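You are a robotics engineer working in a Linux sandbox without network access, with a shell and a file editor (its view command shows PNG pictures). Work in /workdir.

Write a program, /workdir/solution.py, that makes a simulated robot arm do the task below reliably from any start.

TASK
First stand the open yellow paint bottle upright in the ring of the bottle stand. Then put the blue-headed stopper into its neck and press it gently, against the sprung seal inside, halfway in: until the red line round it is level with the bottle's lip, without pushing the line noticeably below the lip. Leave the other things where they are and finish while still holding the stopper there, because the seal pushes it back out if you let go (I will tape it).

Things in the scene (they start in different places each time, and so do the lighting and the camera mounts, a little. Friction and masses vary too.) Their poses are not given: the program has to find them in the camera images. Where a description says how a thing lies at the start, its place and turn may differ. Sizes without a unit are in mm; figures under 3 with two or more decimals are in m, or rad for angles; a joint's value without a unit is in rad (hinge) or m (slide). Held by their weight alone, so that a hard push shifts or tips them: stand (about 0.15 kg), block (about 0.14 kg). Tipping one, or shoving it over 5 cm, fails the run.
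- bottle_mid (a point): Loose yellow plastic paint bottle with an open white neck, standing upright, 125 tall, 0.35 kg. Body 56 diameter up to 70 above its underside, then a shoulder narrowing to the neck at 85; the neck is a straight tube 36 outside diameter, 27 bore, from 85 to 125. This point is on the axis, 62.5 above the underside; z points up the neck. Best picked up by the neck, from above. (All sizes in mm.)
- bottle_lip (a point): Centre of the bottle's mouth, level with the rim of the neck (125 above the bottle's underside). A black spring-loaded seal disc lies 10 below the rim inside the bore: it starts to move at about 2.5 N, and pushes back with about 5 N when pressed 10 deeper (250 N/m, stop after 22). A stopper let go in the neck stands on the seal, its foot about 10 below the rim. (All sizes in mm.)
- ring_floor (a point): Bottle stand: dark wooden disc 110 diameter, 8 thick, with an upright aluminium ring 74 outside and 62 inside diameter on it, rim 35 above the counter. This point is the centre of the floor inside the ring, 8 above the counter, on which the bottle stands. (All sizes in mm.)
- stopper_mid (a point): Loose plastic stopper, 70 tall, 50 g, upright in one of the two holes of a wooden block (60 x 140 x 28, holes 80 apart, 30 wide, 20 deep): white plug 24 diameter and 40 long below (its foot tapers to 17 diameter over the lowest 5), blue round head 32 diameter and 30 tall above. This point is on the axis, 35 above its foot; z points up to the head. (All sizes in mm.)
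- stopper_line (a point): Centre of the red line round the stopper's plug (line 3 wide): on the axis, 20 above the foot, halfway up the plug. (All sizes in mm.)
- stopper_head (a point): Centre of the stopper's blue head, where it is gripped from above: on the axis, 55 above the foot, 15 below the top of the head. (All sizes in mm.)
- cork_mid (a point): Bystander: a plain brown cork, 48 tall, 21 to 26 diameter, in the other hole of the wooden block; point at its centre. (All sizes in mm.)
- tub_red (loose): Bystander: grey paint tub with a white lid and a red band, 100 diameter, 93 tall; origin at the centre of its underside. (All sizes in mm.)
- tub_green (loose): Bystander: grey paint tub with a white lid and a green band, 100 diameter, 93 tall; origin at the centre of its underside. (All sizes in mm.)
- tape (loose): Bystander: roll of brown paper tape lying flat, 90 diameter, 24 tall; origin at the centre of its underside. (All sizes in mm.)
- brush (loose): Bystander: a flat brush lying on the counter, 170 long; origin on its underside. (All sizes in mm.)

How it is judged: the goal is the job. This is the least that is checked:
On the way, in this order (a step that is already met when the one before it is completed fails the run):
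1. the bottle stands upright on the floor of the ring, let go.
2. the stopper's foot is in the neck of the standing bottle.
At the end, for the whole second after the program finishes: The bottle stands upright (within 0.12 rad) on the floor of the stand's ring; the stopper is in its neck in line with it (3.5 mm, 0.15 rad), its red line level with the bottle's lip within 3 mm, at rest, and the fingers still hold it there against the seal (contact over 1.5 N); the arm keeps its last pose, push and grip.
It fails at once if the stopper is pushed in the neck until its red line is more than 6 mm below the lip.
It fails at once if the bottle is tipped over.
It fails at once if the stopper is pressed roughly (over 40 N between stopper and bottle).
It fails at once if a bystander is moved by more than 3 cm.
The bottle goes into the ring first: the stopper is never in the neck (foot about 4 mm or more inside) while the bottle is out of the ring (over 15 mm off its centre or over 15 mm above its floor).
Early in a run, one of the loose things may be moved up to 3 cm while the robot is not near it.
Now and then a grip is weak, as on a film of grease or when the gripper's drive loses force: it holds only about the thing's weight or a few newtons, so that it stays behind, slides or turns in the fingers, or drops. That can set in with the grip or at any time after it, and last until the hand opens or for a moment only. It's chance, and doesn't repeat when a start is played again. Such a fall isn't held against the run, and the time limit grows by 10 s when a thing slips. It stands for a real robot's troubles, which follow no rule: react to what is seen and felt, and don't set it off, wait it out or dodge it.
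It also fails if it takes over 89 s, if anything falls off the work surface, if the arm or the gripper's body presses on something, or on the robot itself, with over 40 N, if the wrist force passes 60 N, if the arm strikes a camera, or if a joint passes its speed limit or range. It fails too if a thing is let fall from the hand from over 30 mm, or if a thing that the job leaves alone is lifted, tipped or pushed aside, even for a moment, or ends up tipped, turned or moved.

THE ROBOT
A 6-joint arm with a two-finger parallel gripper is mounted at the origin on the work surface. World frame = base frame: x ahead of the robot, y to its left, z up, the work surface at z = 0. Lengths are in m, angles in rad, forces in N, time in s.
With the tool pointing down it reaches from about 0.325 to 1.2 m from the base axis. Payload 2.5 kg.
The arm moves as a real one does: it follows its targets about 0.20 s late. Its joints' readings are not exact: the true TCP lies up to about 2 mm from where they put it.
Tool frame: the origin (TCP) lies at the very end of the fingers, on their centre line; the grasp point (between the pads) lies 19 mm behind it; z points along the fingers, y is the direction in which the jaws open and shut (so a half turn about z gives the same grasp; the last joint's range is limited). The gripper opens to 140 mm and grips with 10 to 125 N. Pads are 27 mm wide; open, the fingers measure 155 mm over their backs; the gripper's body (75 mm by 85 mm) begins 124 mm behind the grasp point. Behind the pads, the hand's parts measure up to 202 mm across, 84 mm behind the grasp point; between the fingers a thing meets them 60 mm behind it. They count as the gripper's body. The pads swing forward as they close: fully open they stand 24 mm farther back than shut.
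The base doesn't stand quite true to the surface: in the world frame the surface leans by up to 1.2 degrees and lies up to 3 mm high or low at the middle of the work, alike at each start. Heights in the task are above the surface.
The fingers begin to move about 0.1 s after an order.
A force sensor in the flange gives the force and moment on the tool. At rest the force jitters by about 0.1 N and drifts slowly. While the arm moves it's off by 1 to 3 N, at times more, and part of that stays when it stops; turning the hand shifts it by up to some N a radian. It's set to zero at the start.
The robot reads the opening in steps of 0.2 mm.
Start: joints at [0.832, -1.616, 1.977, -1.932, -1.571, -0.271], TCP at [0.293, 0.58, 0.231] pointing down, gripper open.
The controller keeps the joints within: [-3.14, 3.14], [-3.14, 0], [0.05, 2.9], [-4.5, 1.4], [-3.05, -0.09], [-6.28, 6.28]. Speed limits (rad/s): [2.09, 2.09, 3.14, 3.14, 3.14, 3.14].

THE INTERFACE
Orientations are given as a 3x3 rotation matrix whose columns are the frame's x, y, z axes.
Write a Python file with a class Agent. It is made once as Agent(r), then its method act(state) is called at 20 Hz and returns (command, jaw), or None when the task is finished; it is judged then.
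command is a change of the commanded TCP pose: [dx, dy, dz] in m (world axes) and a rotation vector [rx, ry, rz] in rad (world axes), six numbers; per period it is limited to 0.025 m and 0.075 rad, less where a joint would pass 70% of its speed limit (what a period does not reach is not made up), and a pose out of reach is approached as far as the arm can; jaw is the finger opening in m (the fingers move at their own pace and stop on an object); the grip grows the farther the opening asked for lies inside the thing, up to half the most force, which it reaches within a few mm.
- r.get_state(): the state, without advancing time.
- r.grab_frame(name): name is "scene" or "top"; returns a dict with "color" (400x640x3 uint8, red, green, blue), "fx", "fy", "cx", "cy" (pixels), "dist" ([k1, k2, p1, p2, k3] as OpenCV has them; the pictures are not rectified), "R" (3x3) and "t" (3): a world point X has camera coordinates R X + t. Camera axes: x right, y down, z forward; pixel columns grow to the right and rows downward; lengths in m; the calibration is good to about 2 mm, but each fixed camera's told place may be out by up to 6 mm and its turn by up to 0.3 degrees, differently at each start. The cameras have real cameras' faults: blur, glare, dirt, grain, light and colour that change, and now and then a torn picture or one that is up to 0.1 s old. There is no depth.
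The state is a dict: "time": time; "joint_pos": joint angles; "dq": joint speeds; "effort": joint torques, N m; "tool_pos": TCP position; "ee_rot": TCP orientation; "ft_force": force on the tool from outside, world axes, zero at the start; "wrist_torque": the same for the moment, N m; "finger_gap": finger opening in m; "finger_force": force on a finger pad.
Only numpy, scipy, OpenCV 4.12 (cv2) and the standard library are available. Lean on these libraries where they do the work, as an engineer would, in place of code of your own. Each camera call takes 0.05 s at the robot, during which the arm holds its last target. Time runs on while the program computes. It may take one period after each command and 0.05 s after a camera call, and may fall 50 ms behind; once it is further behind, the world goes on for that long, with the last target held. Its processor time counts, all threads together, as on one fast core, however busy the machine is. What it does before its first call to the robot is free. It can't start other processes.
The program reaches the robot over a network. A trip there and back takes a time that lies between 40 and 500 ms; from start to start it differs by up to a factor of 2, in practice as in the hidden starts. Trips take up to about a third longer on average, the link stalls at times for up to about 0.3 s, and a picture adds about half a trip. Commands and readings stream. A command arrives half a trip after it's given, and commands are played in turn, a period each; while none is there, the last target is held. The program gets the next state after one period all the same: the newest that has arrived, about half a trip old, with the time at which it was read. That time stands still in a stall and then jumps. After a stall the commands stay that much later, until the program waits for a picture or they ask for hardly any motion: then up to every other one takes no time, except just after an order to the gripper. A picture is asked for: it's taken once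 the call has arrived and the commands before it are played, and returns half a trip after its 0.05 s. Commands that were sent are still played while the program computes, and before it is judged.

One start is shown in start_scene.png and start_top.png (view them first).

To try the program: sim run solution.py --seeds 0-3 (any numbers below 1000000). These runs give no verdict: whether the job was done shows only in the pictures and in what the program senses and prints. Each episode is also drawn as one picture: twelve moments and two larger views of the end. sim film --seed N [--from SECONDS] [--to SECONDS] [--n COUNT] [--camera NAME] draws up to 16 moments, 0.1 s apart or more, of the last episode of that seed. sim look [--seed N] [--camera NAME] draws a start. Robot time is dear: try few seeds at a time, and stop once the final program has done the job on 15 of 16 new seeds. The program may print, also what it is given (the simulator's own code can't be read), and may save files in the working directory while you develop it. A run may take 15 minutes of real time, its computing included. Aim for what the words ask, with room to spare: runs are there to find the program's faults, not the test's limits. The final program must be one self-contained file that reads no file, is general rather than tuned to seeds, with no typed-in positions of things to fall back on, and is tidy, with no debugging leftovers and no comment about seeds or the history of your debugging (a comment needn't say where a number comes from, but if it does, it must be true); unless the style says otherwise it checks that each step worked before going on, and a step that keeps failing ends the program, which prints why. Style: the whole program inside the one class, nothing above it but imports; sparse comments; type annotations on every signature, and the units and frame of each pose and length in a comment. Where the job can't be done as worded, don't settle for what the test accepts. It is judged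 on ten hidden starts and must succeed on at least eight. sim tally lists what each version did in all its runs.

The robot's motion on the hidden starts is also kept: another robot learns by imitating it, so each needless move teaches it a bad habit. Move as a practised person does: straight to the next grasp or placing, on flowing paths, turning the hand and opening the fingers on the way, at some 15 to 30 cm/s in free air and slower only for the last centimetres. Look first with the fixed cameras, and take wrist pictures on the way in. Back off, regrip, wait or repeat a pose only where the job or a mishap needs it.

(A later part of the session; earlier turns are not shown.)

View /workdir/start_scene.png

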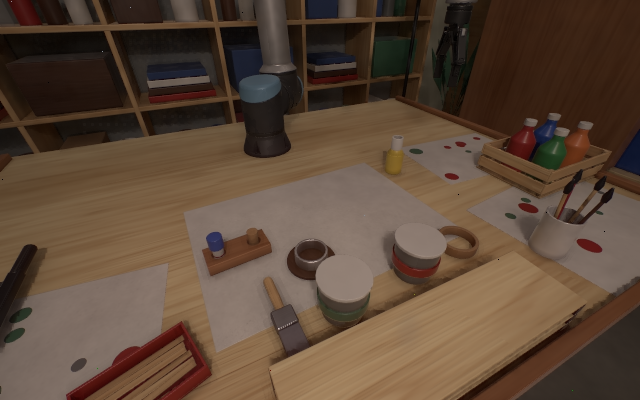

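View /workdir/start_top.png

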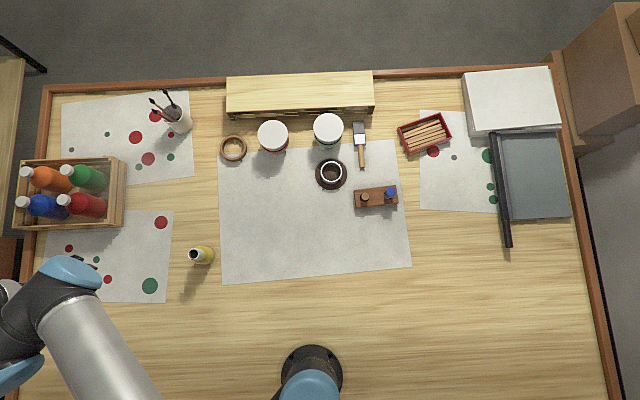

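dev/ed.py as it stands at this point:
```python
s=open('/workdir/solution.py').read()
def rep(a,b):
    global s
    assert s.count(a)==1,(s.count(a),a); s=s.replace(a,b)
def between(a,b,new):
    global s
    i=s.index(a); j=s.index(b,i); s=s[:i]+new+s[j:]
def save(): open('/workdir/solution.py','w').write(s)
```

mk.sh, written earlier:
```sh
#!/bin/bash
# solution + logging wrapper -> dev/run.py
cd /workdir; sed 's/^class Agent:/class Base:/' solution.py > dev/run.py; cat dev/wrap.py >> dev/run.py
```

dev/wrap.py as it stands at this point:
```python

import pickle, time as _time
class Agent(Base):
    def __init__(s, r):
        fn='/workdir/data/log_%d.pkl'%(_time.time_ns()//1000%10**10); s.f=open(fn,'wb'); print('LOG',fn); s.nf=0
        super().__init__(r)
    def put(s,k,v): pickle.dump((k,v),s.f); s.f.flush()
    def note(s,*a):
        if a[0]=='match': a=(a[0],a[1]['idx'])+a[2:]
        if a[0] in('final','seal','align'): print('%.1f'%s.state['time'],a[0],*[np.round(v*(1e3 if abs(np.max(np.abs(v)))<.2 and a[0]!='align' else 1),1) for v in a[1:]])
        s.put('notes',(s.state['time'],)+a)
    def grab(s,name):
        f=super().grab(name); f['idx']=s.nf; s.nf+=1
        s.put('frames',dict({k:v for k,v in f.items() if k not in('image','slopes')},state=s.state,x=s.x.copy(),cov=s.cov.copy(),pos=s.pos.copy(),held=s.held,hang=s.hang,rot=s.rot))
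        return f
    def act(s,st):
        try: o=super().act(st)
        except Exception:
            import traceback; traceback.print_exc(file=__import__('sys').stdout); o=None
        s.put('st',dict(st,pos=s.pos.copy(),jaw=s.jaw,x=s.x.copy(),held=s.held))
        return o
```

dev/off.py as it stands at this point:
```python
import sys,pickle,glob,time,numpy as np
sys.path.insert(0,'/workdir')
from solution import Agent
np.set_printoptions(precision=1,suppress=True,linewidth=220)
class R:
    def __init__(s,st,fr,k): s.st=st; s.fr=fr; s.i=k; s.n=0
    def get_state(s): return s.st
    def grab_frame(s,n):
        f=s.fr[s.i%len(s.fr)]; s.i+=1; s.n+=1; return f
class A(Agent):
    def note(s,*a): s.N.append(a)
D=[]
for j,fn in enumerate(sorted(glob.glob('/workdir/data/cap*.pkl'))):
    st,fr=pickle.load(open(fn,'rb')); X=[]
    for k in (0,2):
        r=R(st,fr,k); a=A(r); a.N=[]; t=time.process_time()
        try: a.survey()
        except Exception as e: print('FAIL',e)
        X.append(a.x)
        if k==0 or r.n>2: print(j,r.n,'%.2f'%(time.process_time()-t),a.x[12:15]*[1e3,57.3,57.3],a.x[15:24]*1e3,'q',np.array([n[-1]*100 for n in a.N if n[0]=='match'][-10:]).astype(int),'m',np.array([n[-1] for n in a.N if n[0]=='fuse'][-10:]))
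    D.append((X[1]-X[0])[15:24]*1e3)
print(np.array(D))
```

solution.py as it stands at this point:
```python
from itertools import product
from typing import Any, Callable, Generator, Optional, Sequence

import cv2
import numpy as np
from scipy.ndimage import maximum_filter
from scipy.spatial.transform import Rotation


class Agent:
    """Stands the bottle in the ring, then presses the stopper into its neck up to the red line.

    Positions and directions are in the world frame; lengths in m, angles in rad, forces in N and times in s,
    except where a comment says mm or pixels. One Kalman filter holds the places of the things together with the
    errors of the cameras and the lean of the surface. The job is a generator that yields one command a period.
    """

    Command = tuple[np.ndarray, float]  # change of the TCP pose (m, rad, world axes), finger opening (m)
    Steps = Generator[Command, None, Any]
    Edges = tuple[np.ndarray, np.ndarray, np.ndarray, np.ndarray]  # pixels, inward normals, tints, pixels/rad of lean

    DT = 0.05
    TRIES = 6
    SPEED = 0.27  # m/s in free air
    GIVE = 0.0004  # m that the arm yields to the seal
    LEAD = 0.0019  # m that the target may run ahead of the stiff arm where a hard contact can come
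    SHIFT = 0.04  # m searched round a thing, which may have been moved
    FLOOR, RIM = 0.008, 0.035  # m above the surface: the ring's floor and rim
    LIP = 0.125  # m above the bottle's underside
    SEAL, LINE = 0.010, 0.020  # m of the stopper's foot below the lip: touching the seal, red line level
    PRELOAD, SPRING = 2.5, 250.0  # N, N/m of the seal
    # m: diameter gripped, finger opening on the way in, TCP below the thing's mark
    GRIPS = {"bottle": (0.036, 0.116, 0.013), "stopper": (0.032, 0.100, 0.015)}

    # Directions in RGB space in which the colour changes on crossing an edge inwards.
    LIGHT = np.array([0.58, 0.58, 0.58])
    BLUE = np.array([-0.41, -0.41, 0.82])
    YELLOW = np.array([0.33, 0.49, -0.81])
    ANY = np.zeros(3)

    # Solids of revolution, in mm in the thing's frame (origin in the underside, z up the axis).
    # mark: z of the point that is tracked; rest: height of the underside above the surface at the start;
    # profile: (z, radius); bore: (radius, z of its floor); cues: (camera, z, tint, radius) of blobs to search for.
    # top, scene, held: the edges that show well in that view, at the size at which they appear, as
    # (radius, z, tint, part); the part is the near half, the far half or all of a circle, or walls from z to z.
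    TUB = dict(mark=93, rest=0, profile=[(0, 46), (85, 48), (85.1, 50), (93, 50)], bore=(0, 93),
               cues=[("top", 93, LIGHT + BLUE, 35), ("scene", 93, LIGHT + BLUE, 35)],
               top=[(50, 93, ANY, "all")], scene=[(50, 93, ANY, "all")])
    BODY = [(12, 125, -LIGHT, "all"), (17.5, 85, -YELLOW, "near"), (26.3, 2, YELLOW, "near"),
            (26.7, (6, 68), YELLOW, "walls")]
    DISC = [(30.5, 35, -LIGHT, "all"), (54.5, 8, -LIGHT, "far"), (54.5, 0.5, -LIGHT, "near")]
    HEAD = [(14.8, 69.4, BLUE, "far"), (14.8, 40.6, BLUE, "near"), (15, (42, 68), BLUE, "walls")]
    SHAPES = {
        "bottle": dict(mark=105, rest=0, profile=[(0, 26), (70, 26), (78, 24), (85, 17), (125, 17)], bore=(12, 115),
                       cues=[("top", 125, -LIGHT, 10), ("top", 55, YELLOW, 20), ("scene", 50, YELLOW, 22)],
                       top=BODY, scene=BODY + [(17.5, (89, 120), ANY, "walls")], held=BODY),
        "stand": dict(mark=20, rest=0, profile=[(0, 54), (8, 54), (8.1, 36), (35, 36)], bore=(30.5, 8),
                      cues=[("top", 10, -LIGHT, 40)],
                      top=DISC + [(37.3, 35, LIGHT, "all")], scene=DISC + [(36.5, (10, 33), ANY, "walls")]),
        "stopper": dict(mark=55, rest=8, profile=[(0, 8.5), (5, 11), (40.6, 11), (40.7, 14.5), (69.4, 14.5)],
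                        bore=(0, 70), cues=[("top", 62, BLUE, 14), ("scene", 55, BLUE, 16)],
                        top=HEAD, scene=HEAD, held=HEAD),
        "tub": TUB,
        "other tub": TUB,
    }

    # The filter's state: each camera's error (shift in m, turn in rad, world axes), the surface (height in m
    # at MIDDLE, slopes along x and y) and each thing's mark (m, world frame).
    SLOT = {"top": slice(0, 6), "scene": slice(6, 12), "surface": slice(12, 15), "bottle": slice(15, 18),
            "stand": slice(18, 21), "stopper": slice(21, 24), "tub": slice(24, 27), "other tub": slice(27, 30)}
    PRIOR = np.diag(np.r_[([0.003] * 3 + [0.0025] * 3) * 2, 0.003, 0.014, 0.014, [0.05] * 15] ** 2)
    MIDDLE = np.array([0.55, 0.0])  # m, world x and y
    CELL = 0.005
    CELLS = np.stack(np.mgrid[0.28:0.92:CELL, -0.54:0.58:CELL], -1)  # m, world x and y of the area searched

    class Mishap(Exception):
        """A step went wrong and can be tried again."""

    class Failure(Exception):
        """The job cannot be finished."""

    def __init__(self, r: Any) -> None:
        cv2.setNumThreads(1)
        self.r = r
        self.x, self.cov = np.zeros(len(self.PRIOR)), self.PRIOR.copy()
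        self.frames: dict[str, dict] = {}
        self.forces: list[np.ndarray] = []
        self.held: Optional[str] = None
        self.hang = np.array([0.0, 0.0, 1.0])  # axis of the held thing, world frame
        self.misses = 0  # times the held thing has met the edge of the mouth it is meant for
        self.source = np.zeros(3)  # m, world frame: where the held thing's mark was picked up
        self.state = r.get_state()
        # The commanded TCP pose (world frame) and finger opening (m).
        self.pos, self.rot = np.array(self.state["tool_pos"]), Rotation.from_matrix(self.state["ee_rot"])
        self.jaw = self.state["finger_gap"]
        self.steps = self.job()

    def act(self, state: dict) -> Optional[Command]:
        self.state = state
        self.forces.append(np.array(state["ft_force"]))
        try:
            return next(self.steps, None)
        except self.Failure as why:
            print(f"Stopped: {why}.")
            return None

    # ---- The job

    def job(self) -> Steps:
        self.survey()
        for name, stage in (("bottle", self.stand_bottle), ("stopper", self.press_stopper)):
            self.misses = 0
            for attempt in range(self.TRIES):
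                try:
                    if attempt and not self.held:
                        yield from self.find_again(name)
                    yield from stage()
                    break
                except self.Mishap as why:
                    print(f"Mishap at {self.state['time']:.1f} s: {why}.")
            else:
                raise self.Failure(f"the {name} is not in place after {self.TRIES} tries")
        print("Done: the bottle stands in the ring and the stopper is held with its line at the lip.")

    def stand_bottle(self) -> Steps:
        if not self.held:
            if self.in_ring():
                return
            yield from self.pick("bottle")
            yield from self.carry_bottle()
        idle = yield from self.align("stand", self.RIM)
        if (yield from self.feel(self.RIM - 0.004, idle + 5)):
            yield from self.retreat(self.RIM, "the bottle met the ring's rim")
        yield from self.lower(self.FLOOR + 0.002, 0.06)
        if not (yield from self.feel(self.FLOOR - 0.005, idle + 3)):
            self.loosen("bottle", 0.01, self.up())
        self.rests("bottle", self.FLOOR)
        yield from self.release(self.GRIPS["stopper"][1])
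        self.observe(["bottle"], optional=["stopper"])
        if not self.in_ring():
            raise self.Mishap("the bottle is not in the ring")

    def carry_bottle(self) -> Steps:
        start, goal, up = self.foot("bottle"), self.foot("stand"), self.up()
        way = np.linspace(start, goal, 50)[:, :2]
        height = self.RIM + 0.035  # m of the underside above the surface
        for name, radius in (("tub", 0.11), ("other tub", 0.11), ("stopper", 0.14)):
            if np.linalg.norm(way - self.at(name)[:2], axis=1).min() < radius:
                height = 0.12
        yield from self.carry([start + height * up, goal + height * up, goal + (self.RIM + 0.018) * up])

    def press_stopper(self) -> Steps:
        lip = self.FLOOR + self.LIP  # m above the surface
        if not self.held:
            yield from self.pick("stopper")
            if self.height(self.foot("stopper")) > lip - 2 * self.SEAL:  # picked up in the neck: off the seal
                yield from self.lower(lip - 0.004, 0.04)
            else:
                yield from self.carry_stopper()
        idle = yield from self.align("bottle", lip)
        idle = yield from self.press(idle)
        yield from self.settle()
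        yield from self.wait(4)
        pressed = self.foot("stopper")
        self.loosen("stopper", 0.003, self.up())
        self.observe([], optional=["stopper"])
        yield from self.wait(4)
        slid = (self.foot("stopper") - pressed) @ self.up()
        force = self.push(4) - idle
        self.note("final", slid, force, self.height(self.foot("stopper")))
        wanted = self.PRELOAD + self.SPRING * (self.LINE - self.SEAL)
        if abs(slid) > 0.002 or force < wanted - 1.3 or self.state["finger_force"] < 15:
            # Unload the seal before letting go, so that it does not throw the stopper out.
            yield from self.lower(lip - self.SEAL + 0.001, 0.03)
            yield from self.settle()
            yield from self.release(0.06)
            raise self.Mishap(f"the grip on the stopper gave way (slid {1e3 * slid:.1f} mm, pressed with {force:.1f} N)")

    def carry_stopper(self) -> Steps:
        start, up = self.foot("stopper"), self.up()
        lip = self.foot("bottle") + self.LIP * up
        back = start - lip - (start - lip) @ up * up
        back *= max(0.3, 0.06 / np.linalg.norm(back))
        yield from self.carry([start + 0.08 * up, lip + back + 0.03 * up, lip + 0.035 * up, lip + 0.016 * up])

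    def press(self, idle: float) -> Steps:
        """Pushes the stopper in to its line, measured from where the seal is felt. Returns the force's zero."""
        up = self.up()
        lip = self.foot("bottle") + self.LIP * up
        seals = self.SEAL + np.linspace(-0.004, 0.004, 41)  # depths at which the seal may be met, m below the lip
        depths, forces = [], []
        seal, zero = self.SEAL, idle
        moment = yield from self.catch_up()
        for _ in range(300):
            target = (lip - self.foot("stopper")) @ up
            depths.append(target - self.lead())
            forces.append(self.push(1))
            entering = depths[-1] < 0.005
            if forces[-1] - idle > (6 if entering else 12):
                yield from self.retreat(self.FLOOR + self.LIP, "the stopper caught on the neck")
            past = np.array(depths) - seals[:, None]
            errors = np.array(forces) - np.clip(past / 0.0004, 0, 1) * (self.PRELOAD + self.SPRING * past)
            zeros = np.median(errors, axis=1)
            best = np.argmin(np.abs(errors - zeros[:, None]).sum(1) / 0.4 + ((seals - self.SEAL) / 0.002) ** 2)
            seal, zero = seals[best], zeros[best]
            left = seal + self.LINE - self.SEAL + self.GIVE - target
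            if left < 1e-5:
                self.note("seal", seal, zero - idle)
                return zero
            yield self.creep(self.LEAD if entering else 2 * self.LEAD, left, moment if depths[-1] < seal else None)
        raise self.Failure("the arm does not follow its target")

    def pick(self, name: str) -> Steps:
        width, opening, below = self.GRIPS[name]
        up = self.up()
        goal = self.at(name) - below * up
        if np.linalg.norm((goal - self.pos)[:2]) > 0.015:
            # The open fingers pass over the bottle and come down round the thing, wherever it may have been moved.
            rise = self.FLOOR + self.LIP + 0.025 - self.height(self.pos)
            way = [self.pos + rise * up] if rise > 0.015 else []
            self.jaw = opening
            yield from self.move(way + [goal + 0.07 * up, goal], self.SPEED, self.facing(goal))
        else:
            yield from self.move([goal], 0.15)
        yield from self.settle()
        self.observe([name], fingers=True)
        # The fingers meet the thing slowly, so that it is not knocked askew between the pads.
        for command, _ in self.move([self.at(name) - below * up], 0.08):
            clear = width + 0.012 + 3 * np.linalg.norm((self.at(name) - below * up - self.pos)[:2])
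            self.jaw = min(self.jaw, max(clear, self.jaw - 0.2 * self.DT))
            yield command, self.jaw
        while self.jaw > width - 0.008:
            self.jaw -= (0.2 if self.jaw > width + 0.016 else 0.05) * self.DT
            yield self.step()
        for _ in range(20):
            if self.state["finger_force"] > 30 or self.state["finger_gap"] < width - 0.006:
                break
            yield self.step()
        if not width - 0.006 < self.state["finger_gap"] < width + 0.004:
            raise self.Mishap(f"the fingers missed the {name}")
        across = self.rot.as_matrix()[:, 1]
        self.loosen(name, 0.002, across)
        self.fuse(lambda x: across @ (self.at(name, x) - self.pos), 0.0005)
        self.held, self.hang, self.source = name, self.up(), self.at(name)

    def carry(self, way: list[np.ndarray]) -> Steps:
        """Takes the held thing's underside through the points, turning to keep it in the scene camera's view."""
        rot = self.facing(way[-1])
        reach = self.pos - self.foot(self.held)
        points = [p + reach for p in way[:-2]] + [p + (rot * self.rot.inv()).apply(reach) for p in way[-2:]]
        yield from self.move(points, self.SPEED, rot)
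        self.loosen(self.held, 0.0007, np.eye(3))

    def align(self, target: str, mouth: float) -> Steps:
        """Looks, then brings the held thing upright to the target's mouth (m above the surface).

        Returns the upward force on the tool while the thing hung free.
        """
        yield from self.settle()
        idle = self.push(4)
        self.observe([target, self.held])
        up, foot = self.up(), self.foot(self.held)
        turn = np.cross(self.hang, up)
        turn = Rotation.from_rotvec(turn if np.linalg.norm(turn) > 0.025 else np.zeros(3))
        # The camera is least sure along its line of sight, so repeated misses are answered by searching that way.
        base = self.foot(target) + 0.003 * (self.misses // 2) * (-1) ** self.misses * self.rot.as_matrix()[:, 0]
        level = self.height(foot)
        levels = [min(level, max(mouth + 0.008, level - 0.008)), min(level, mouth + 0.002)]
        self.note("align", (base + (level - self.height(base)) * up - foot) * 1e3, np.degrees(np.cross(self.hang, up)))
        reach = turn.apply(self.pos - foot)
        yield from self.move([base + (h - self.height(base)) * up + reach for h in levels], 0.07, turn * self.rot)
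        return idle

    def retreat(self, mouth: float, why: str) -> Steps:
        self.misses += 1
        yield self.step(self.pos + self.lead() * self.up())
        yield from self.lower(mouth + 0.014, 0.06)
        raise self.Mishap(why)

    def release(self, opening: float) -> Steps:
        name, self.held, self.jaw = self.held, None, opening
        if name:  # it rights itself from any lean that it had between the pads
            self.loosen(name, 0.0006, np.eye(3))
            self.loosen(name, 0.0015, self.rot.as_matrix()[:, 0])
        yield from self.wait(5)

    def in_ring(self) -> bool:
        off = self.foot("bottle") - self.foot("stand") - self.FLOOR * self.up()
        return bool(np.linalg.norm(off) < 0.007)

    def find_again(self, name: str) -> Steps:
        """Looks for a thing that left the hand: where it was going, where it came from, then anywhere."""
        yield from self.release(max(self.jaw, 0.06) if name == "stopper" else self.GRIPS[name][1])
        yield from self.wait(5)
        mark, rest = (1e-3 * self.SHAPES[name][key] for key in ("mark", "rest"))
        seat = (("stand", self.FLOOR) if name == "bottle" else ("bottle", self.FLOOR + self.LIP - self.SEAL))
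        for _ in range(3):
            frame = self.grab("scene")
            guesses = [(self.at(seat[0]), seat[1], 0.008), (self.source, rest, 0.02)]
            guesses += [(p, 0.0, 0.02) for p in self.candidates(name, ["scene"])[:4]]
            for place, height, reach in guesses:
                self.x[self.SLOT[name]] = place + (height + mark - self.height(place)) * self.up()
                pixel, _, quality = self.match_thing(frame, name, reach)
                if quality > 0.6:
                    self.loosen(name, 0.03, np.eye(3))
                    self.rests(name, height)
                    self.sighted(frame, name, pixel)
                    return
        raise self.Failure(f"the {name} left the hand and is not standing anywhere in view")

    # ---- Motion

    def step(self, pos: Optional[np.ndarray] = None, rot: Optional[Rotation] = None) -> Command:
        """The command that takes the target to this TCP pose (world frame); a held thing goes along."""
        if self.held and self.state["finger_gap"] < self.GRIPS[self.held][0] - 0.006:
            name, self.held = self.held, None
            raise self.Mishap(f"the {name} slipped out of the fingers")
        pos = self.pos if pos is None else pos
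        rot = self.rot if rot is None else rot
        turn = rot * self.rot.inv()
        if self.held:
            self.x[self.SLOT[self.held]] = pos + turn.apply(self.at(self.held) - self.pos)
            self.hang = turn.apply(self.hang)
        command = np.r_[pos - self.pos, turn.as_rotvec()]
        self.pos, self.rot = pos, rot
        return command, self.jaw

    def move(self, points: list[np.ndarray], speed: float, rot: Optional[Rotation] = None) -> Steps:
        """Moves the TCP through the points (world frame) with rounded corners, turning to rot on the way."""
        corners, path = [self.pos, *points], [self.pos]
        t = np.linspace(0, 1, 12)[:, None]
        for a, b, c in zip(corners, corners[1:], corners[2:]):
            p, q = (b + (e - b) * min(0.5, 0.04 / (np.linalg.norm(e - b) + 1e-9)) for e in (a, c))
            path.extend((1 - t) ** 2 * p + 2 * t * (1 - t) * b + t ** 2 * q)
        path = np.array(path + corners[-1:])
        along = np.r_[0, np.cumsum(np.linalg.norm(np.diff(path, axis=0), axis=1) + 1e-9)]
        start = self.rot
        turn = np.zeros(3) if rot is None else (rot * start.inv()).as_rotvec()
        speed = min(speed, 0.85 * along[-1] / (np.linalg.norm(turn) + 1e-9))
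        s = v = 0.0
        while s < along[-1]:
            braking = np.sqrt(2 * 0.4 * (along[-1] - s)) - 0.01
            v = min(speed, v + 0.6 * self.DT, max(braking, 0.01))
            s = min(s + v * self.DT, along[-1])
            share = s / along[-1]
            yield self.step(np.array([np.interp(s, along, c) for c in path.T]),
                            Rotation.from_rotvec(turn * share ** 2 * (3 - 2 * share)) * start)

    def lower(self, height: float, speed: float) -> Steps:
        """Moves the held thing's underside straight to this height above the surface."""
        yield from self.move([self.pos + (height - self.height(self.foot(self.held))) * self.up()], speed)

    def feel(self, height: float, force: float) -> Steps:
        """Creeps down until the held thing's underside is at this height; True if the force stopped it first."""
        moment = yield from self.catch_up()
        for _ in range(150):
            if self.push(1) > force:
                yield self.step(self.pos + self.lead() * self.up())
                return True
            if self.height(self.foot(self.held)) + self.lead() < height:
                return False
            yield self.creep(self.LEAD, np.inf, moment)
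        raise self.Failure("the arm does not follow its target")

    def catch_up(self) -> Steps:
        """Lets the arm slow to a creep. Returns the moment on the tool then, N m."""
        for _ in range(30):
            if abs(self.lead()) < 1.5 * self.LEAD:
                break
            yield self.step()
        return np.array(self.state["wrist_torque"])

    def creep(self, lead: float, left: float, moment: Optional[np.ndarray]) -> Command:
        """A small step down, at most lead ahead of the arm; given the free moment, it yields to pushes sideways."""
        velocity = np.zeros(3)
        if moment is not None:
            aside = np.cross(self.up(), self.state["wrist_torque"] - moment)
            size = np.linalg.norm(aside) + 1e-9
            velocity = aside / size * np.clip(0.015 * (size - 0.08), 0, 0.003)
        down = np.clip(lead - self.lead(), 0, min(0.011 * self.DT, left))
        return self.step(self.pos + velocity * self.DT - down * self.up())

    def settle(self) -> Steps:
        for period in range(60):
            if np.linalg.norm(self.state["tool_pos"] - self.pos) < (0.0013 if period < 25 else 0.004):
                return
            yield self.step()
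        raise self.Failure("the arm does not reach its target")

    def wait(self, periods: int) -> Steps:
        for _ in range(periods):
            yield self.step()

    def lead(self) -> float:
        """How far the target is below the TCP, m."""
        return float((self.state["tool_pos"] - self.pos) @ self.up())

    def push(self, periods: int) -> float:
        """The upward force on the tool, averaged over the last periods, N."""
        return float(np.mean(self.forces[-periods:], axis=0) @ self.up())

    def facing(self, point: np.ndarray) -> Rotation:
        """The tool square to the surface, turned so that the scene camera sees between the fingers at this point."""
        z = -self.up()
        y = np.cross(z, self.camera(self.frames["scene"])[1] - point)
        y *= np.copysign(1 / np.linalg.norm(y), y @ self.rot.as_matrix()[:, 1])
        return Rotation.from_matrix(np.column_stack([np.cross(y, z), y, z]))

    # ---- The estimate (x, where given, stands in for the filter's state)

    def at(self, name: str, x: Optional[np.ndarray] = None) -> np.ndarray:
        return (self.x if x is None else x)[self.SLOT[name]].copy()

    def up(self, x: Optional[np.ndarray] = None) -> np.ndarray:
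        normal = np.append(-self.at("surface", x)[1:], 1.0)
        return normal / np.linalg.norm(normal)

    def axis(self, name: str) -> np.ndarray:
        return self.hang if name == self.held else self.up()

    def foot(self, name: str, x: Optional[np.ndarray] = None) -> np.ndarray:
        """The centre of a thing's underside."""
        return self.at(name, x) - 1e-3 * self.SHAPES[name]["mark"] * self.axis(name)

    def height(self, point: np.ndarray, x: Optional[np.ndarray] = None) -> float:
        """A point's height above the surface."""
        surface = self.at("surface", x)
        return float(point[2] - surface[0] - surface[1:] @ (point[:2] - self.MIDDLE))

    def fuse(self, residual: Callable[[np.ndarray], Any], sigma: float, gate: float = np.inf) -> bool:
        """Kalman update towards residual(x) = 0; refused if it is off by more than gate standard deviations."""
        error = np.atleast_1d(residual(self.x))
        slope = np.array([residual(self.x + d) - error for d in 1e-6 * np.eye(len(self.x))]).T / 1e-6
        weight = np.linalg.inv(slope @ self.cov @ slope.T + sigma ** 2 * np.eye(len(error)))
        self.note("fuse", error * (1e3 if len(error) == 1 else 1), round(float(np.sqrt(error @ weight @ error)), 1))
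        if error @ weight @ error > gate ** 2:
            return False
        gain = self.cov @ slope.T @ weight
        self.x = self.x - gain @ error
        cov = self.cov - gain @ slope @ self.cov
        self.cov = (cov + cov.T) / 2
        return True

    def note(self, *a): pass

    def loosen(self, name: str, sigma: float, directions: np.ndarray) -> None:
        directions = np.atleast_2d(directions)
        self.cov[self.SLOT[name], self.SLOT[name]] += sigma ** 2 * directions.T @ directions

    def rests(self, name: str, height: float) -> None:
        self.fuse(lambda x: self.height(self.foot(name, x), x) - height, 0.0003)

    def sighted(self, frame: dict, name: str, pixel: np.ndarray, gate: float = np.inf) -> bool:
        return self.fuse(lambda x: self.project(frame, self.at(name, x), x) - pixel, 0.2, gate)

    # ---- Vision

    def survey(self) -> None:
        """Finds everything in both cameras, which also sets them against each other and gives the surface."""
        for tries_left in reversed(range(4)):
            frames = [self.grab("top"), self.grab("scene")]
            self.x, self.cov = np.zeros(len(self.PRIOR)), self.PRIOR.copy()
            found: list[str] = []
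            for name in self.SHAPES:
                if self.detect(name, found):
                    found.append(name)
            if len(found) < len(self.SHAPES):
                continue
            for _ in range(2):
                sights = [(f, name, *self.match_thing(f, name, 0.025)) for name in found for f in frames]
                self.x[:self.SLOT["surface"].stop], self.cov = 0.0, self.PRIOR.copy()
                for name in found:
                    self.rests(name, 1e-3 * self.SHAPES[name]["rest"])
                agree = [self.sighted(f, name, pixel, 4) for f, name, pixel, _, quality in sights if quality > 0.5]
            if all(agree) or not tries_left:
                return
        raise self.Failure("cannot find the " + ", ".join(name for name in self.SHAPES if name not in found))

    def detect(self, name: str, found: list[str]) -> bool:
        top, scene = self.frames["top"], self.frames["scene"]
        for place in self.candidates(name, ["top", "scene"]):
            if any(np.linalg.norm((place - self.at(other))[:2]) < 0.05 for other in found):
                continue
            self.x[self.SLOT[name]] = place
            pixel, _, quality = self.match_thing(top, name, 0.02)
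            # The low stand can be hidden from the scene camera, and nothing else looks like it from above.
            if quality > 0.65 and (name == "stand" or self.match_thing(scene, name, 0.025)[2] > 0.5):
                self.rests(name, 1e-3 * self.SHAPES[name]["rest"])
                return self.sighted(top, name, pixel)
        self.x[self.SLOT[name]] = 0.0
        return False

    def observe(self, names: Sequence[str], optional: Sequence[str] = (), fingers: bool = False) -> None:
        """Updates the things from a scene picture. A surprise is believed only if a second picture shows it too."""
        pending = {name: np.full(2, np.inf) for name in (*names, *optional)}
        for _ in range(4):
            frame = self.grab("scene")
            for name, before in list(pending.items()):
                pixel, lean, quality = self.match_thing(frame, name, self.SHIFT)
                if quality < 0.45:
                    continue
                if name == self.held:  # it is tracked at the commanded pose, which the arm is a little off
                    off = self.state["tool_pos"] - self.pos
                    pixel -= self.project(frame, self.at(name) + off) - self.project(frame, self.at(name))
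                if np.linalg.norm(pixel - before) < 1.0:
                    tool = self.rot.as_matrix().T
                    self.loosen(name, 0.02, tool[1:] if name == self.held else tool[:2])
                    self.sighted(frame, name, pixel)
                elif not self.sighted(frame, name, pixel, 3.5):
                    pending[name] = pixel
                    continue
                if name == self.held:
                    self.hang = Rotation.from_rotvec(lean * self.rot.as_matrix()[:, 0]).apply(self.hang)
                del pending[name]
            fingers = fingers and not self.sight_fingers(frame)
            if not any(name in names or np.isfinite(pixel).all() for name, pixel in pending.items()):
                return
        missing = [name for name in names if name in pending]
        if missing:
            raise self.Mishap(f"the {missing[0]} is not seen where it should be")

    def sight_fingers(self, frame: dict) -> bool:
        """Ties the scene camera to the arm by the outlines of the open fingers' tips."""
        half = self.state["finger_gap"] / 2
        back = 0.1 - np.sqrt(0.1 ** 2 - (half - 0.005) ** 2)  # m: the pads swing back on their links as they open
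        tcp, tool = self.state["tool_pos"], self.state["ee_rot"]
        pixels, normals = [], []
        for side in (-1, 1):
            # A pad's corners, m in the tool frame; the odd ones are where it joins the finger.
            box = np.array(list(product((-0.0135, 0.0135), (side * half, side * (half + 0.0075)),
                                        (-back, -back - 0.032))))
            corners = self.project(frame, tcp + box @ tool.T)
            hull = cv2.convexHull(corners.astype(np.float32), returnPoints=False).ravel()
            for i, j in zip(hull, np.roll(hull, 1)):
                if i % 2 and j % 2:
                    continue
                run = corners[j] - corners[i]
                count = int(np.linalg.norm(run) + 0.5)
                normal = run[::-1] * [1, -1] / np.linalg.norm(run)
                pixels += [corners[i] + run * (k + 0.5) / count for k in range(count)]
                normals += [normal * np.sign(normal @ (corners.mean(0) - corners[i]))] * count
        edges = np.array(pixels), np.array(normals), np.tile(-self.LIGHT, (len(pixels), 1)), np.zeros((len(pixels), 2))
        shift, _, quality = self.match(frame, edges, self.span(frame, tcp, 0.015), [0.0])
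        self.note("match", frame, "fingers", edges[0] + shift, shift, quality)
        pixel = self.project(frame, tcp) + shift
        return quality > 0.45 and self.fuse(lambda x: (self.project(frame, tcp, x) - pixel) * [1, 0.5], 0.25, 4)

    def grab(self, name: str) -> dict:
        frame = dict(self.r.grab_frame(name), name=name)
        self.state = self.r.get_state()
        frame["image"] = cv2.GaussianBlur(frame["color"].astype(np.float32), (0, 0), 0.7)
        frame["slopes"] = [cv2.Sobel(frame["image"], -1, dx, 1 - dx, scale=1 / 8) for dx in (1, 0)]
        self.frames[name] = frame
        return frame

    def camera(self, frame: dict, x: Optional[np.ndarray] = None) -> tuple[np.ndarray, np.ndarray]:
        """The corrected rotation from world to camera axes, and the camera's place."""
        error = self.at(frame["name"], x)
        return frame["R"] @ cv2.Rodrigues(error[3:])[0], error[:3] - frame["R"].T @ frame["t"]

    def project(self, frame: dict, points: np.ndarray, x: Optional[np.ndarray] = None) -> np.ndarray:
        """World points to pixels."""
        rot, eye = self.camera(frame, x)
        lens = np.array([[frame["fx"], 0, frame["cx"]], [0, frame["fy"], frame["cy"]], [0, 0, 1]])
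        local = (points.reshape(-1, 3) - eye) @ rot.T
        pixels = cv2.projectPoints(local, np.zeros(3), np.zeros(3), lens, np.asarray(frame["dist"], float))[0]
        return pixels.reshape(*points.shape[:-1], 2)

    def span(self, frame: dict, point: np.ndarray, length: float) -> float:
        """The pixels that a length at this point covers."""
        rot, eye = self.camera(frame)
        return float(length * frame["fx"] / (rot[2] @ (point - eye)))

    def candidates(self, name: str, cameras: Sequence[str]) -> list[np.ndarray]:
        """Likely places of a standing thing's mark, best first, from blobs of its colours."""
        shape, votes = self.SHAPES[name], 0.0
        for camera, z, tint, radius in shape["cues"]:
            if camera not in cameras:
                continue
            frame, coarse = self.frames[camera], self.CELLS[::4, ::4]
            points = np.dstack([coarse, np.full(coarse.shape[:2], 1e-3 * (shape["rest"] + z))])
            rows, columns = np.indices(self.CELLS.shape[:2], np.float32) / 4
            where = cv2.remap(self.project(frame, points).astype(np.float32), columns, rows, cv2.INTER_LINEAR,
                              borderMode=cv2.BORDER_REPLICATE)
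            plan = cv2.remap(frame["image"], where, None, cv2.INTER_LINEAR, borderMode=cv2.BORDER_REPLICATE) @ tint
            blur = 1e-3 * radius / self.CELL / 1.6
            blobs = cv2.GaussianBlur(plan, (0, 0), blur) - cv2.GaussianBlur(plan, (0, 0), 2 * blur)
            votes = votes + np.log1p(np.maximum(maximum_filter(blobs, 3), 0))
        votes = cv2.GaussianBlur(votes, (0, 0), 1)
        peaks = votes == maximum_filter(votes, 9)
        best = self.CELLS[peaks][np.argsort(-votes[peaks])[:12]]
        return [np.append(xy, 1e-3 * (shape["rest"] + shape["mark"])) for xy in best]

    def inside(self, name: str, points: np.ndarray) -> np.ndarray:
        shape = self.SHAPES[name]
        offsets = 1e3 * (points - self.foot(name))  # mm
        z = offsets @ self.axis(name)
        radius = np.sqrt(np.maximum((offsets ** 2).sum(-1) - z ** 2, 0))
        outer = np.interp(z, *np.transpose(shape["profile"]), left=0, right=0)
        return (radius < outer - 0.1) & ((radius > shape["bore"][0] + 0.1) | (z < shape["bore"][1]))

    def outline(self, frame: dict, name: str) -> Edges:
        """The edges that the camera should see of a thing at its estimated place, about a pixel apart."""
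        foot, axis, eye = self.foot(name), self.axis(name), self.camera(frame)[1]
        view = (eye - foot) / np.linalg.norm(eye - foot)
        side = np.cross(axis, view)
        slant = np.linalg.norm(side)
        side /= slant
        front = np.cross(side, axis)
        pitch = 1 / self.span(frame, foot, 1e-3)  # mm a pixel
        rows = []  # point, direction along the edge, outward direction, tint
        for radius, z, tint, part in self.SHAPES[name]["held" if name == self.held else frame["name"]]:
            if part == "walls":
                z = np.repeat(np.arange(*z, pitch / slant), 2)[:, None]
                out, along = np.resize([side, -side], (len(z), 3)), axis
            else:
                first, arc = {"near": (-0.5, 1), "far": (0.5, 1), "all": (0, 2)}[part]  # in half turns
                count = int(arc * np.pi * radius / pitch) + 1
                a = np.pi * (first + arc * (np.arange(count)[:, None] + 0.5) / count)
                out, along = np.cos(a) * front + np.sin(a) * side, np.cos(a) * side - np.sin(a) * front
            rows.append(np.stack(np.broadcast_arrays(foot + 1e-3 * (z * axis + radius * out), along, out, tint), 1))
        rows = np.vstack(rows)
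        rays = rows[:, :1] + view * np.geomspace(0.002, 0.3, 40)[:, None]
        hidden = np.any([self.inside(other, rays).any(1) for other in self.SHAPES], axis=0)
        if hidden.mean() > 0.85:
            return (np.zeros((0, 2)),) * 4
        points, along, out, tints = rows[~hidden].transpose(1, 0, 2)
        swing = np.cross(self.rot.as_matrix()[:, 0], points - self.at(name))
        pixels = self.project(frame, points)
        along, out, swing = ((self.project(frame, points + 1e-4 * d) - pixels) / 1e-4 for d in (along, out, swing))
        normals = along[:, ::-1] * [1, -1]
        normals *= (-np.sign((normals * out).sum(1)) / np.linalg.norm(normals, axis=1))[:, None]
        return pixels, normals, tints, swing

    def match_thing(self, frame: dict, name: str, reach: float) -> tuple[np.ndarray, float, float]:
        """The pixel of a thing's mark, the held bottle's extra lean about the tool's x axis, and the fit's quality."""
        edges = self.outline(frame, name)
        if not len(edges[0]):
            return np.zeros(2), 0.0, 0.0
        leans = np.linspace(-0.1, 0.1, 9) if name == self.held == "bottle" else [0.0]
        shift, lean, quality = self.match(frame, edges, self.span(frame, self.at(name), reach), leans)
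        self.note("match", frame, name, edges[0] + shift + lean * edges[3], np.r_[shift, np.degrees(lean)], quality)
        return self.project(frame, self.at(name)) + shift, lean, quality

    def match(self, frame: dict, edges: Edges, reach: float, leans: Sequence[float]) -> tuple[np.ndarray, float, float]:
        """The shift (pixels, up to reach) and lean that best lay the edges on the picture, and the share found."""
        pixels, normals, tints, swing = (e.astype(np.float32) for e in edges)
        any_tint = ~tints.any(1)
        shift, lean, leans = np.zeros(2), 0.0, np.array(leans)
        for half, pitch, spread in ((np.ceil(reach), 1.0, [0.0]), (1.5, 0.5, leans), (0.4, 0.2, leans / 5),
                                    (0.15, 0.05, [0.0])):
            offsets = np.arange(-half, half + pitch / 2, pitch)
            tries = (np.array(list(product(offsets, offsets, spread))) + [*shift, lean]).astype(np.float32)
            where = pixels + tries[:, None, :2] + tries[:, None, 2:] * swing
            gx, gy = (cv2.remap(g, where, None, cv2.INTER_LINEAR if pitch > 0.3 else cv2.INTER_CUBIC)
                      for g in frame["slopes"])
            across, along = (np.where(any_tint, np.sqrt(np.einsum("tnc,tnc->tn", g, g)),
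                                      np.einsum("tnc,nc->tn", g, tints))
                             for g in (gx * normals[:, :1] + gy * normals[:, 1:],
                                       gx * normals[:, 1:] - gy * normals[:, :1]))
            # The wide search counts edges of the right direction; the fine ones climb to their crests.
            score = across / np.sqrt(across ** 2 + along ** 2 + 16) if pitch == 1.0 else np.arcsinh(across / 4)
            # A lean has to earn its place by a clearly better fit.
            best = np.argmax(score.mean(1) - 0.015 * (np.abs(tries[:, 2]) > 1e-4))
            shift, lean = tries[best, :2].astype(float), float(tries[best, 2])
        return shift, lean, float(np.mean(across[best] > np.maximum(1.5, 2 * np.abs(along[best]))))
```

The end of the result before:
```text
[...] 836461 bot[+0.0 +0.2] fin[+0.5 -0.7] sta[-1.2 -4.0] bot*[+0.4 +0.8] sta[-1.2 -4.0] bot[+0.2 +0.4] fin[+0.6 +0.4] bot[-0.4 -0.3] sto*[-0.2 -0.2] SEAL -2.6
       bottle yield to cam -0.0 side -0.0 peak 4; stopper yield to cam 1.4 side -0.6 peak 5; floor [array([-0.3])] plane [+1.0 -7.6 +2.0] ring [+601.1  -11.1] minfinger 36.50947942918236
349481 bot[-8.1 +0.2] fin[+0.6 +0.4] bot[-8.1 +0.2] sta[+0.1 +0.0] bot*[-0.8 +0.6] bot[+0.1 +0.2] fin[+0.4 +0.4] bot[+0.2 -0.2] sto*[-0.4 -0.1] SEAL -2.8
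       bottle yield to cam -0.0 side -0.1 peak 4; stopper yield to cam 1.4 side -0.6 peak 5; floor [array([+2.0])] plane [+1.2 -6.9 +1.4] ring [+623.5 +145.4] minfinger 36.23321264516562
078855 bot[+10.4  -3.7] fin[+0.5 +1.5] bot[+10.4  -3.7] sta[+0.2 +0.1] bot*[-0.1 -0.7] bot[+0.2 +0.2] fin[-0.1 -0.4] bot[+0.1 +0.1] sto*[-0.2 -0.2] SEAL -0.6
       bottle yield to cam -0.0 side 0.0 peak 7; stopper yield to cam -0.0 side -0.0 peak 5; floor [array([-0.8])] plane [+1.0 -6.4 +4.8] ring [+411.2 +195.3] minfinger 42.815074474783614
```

```bash
cd /workdir/dev; python3 - <<'E'
import ed,re
from ed import *
ed.s=''.join(l for l in ed.s.splitlines(True) if 'self.note(' not in l)
rep('    def note(self, *a): pass\n\n','')
ed.s=ed.s.replace('self.lower(','self.to_height(').replace('def lower(','def to_height(')
rep('[(14.8, 69.4, BLUE, "far"), (14.8, 40.6, BLUE, "near")','[(14.8, 70, BLUE, "far"), (14.8, 41.3, BLUE, "near")')
rep('(40.6, 11), (40.7, 14.5), (69.4, 14.5)','(41.3, 11), (41.4, 14.5), (70, 14.5)')
rep('np.linspace(-0.004, 0.004, 41)  # depths at which the seal may be met, m below the lip','np.arange(-0.005, 0.0035, 0.0002)  # where the seal may be met, m below the lip')
rep('''    SHAPES = {
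''','''    SHAPES = {
        "tub": TUB,
        "other tub": TUB,
''')
rep('''held=HEAD),
        "tub": TUB,
        "other tub": TUB,
''','held=HEAD),\n')
# survey: tubs optional
between('    def survey(self)','    def detect(','''    def survey(self) -> None:
        """Finds the things in both cameras, which also sets these against each other and gives the surface."""
        for tries_left in reversed(range(4)):
            frames = [self.grab("top"), self.grab("scene")]
            self.x, self.cov, self.found = np.zeros(len(self.PRIOR)), self.PRIOR.copy(), []
            for name in self.SHAPES:
                self.detect(name)
            missing = [name for name in ("bottle", "stand", "stopper") if name not in self.found]
            if missing:
                continue
            for _ in range(2):  # the second round fits the outlines as they lean with the surface
                sights = [(f, name, *self.match_thing(f, name, 0.025)) for name in self.found for f in frames]
                self.x[:self.SLOT["surface"].stop], self.cov = 0.0, self.PRIOR.copy()
                for name in self.found:
                    self.rests(name, 1e-3 * self.SHAPES[name]["rest"])
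                agree = [self.sighted(f, name, pixel, 4) for f, name, pixel, _, quality in sights if quality > 0.5]
            if all(agree) or not tries_left:
                return
        raise self.Failure("cannot find the " + " and the ".join(missing))

''')
between('    def detect(','    def sight_fingers','''    def detect(self, name: str) -> None:
        top, scene = self.frames["top"], self.frames["scene"]
        for place in self.candidates(name, ["top", "scene"]):
            if any(np.linalg.norm((place - self.at(other))[:2]) < 0.05 for other in self.found):
                continue
            self.x[self.SLOT[name]] = place
            pixel, _, quality = self.match_thing(top, name, 0.02)
            # The low stand can be hidden from the scene camera, and nothing else looks like it from above.
            if quality > 0.65 and (name == "stand" or self.match_thing(scene, name, 0.025)[2] > 0.5):
                self.rests(name, 1e-3 * self.SHAPES[name]["rest"])
                self.sighted(top, name, pixel)
                self.found.append(name)
                return

    def observe(self, names: Sequence[str], fingers: bool = False) -> set[str]:
        """Updates the things from the scene camera and returns those seen. A surprise has to be seen twice."""
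        pending = {name: np.full(2, np.inf) for name in names}  # the pixel of an unconfirmed surprise
        for _ in range(4):
            frame = self.grab("scene")
            for name, before in list(pending.items()):
                pixel, lean, quality = self.match_thing(frame, name, self.SHIFT)
                if quality < 0.45:
                    continue
                if name == self.held:  # it is tracked at the commanded pose, which the arm is a little off
                    off = self.state["tool_pos"] - self.pos
                    pixel -= self.project(frame, self.at(name) + off) - self.project(frame, self.at(name))
                if np.linalg.norm(pixel - before) < 1.0:  # it slid in the fingers, or was moved on the surface
                    tool = self.rot.as_matrix().T
                    self.loosen(name, 0.02, tool[1:] if name == self.held else tool[:2])
                    self.sighted(frame, name, pixel)
                elif not self.sighted(frame, name, pixel, 3.5):
                    pending[name] = pixel
                    continue
                if name == self.held:
                    self.hang = Rotation.from_rotvec(lean * self.rot.as_matrix()[:, 0]).apply(self.hang)
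                del pending[name]
            fingers = fingers and not self.sight_fingers(frame)
            if not pending:
                break
        return set(names) - set(pending)

''')
rep("for other in self.SHAPES], axis=0)","for other in {name, *self.found}], axis=0)")
rep('''        self.forces: list''','''        self.found: list[str] = []
        self.forces: list''')
rep('''        self.misses = 0  # times''','''        self.weakened = False  # whether the present grip has lost force at any time
        self.misses = 0  # times''')
rep('''        yield from self.to_height(self.FLOOR + 0.002, 0.06)
        if not (yield from self.feel(self.FLOOR - 0.005, idle + 3)):
''','''        if not self.weakened:  # else the bottle may hang lower than it was seen, and has to feel all its way
            yield from self.to_height(self.FLOOR + 0.002, 0.06)
        if not (yield from self.feel(self.FLOOR - 0.005, idle + 3)) or self.weakened:
''')
rep('''        self.observe(["bottle"], optional=["stopper"])
        if not self.in_ring():
            raise self.Mishap("the bottle is not in the ring")''','''        if "bottle" not in self.observe(["bottle", "stopper"]) or not self.in_ring():
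            raise self.Mishap("the bottle is not seen standing in the ring")''')
rep('self.observe([], optional=["stopper"])','self.observe(["stopper"])')
rep('''        self.observe([name], fingers=True)
''','''        if not self.observe([name], fingers=True):
            raise self.Mishap(f"the {name} is not seen between the fingers")
        self.source = self.at(name)
''')
rep('''        goal = self.at(name) - below * up
''','''        self.source = self.at(name)
        goal = self.source - below * up
''')
rep("self.held, self.hang, self.source = name, self.up(), self.at(name)","self.held, self.hang, self.weakened = name, self.up(), False")
rep("where the held thing's mark was picked up","the mark of the thing last reached for, where it stood")
rep('''        if self.held:
            self.x[self.SLOT[self.held]]''','''        if self.held:
            self.weakened |= self.state["finger_force"] < self.FIRM
            self.x[self.SLOT[self.held]]''')
rep('self.state["finger_force"] < 15','self.state["finger_force"] < self.FIRM')
rep('    SHIFT = 0.04','    FIRM = 20.0  # N on a pad below which a grip counts as weak\n    SHIFT = 0.04')
rep('''            if np.linalg.norm(way - self.at(name)[:2], axis=1).min() < radius:''','''            if name not in self.found or np.linalg.norm(way - self.at(name)[:2], axis=1).min() < radius:''')
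rep("# m of the underside above the surface\n","# m of the underside above the surface; higher past tall things\n")
rep('''        print("Done: the bottle stands in the ring and the stopper is held with its line at the lip.")
''','')
rep('''pressed with {force:.1f} N)")
''','''pressed with {force:.1f} N)")
        print(f"Done: the stopper is held at its line with {force:.1f} N; it slid {1e3 * slid:.1f} mm in the fingers.")
''')
save()
E
cat > wrap.py <<'E'

import pickle, time as _time
FAULT=None
class Agent(Base):
    def __init__(s, r):
        fn='/workdir/data/log_%d.pkl'%(_time.time_ns()//1000%10**10); s.f=open(fn,'wb'); print('LOG',fn); s.nf=0; s.done=set()
        super().__init__(r)
    def put(s,k,v): pickle.dump((k,v),s.f); s.f.flush()
    def note(s,*a): s.put('notes',(s.state['time'],)+a)
    def match_thing(s,f,name,reach):
        s.cur=name; o=super().match_thing(f,name,reach); s.cur='fingers'; return o
    def match(s,f,e,reach,leans):
        sh,l,q=super().match(f,e,reach,leans); s.note('match',f['idx'],s.cur,e[0]+sh+l*e[3],np.r_[sh,np.degrees(l)],q); return sh,l,q
    def grab(s,name):
        f=super().grab(name); f['idx']=s.nf; s.nf+=1
        s.put('frames',dict({k:v for k,v in f.items() if k not in('image','slopes')},state=s.state,x=s.x.copy(),cov=s.cov.copy(),pos=s.pos.copy(),held=s.held,hang=s.hang,rot=s.rot))
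        return f
    def once(s,k):
        if k in s.done: return False
        s.done.add(k); return True
    def align(s,target,mouth):
        o=yield from super().align(target,mouth)
        if FAULT=='miss' and s.once(target):
            yield from s.to_height(mouth+.008,.05)
            yield from s.move([s.pos+.010*s.rot.as_matrix()[:,0]],.05); yield from s.to_height(mouth+.002,.05)
        return o
    def carry(s,way):
        if FAULT=='drop' and s.once(s.held):
            n=s.held; up=s.up()
            if n=='bottle':
                d=(way[-1]-way[0]); d-=d@up*up; d*=min(.4,.09/np.linalg.norm(d))
                yield from s.move([s.pos+.015*up,s.pos+.015*up+d],.15)
            else: yield from s.move([s.pos+.004*up],.1)
            yield from s.settle(); s.held=None; s.jaw=.05; yield from s.wait(6)
            yield from s.move([s.pos+.06*up,s.pos+.07*up+[0,-.05 if n=='bottle' else .05,0]],.25)
            raise s.Mishap('injected drop')
        yield from super().carry(way)
    def act(s,st):
        try: o=super().act(st)
        except Exception:
            import traceback; traceback.print_exc(file=__import__('sys').stdout); o=None
        s.put('st',dict(st,pos=s.pos.copy(),jaw=s.jaw,x=s.x.copy(),held=s.held))
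        return o
E
cd ..; sed -i "s/^class A(Agent):/class A(Agent):\n    def fuse(s,*a):\n        return super().fuse(*a)/; s/,'q',np.array.*$/,a.found)/" dev/off.py; python3 dev/off.py | head -18; mv data/log_* old/; dev/mk.sh; sed "s/^FAULT=None/FAULT='miss'/" dev/run.py > dev/run_miss.py; sed "s/^FAULT=None/FAULT='drop'/" dev/run.py > dev/run_drop.py; sim run dev/run_miss.py --seeds 17-18;  sim run dev/run_drop.py --seeds 19-20
```

```text
0 2 0.29 [ 1.8 -0.5  0.7] [ 542.3  239.9  109.7  488.5   10.    22.4  516.8 -153.3   63.3] ['tub', 'other tub', 'bottle', 'stand', 'stopper']
1 2 0.26 [-0.9 -0.6  0.5] [ 441.   139.7  106.3  442.8  323.9   22.8  603.3 -291.4   59. ] ['tub', 'other tub', 'bottle', 'stand', 'stopper']
2 2 0.25 [ 0.4 -0.5  0.3] [ 458.   299.8  108.   484.   -53.4   20.6  456.7 -355.1   62.2] ['tub', 'other tub', 'bottle', 'stand', 'stopper']
3 2 0.32 [ 3.9 -0.7  0.6] [ 348.7  249.5  114.2  424.   -47.7   25.   479.2 -192.    65.9] ['tub', 'other tub', 'bottle', 'stand', 'stopper']
4 2 0.26 [ 2.5 -0.5  0.5] [ 571.1   81.9  108.2  440.5  265.6   25.9  503.8 -267.5   63.3] ['tub', 'other tub', 'bottle', 'stand', 'stopper']
5 2 0.25 [ 1.2 -0.7  0.3] [ 519.1  153.5  107.4  385.3  251.9   24.6  413.9 -185.    64.8] ['tub', 'other tub', 'bottle', 'stand', 'stopper']
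6 2 0.26 [ 1.2 -0.4  0.4] [ 557.5  421.9  109.4  464.7  -27.9   21.5  468.3 -275.3   62.7] ['tub', 'other tub', 'bottle', 'stand', 'stopper']
7 2 0.27 [ 0.8 -0.8  0.2] [ 445.3  190.3  107.9  603.8   27.6   20.3  557.3 -294.    62.7] ['tub', 'other tub', 'bottle', 'stand', 'stopper']
8 2 0.27 [ 2.9 -0.5  0.9] [ 592.8  319.3  112.3  566.2    7.1   22.8  413.6 -195.9   64.2] ['tub', 'other tub', 'bottle', 'stand', 'stopper']
9 2 0.27 [ 1.6 -0.4  0.4] [ 683.9   42.6  106.2  538.3  248.3   23.5  505.2 -272.2   62.9] ['tub', 'other tub', 'bottle', 'stand', 'stopper']
10 2 0.28 [-0.8 -0.6  0.3] [ 547.2  344.6  106.2  488.   -20.1   19.6  503.4 -339.2   60.8] ['tub', 'other tub', 'bottle', 'stand', 'stopper']
11 2 0.28 [-0.  -0.7  0.3] [ 423.6  -41.4  106.4  439.   125.    22.1  482.5 -330.3   62. ] ['tub', 'other tub', 'bottle', 'stand', 'stopper']
12 2 0.26 [-1.  -0.9  0.1] [ 403.9  347.5  106.8  488.8   53.2   20.   530.8 -123.7   62.2] ['tub', 'other tub', 'bottle', 'stand', 'stopper']
13 2 0.26 [ 0.6 -0.7  0.5] [ 501.1  252.8  108.2  614.5  -12.7   19.7  508.9 -232.6   62.2] ['tub', 'other tub', 'bottle', 'stand', 'stopper']
14 2 0.25 [ 2.2 -0.3  0.2] [ 563.2   89.7  107.6  491.2  196.1   23.   510.1 -212.1   64.8] ['tub', 'other tub', 'bottle', 'stand', 'stopper']
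15 2 0.26 [-0.3 -0.7  0.4] [ 415.9  348.5  108.9  624.6  146.3   19.8  524.8 -122.5   62.1] ['tub', 'other tub', 'bottle', 'stand', 'stopper']
[[ 0.   0.  -0.1  0.1 -0.1 -0.   0.3 -0.1  0.1]
 [ 0.1  0.   0.1  0.1 -0.   0.   0.1 -0.   0.1]
seed 17: ran (26.05 s, 0.36 s of it while the program computed)
  peaks (forces smoothed over 0.04 s; joint_speed as a share of its limit): {'wrist_N': 16.74, 'joint_speed': 0.44}
  printed:
    LOG /workdir/data/log_5615994645.pkl
    Mishap at 20.0 s: the stopper caught on the neck.
    Done: the stopper is held at its line with 5.5 N; it slid 0.1 mm in the fingers.
seed 18: ran (28.67 s, 0.28 s of it while the program computed)
  peaks (forces smoothed over 0.04 s; joint_speed as a share of its limit): {'wrist_N': 20.91, 'joint_speed': 0.55}
  printed:
    LOG /workdir/data/log_5616036404.pkl
    Mishap at 8.6 s: the bottle met the ring's rim.
    Mishap at 22.6 s: the stopper caught on the neck.
    Done: the stopper is held at its line with 4.7 N; it slid 0.0 mm in the fingers.
seed 17 drawn, picture: /workdir/pics/film_38_17.png
seed 18 drawn, picture: /workdir/pics/film_38_18.png
2 run
seed 19: ran (31.49 s, 0.25 s of it while the program computed)
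  peaks (forces smoothed over 0.04 s; joint_speed as a share of its limit): {'wrist_N': 11.76, 'joint_speed': 0.54}
  printed:
    LOG /workdir/data/log_5662035391.pkl
    Mishap at 6.8 s: injected drop.
    Mishap at 20.4 s: injected drop.
    Done: the stopper is held at its line with 4.7 N; it slid 0.0 mm in the fingers.
seed 20: ran (32.33 s, 0.3 s of it while the program computed)
  peaks (forces smoothed over 0.04 s; joint_speed as a share of its limit): {'wrist_N': 14.83, 'joint_speed': 0.55}
  printed:
    LOG /workdir/data/log_5662204270.pkl
    Mishap at 7.1 s: injected drop.
    Mishap at 20.9 s: injected drop.
    Done: the stopper is held at its line with 4.4 N; it slid -0.8 mm in the fingers.
seed 19 drawn, picture: /workdir/pics/film_40_19.png
seed 20 drawn, picture: /workdir/pics/film_40_20.png
2 run
```

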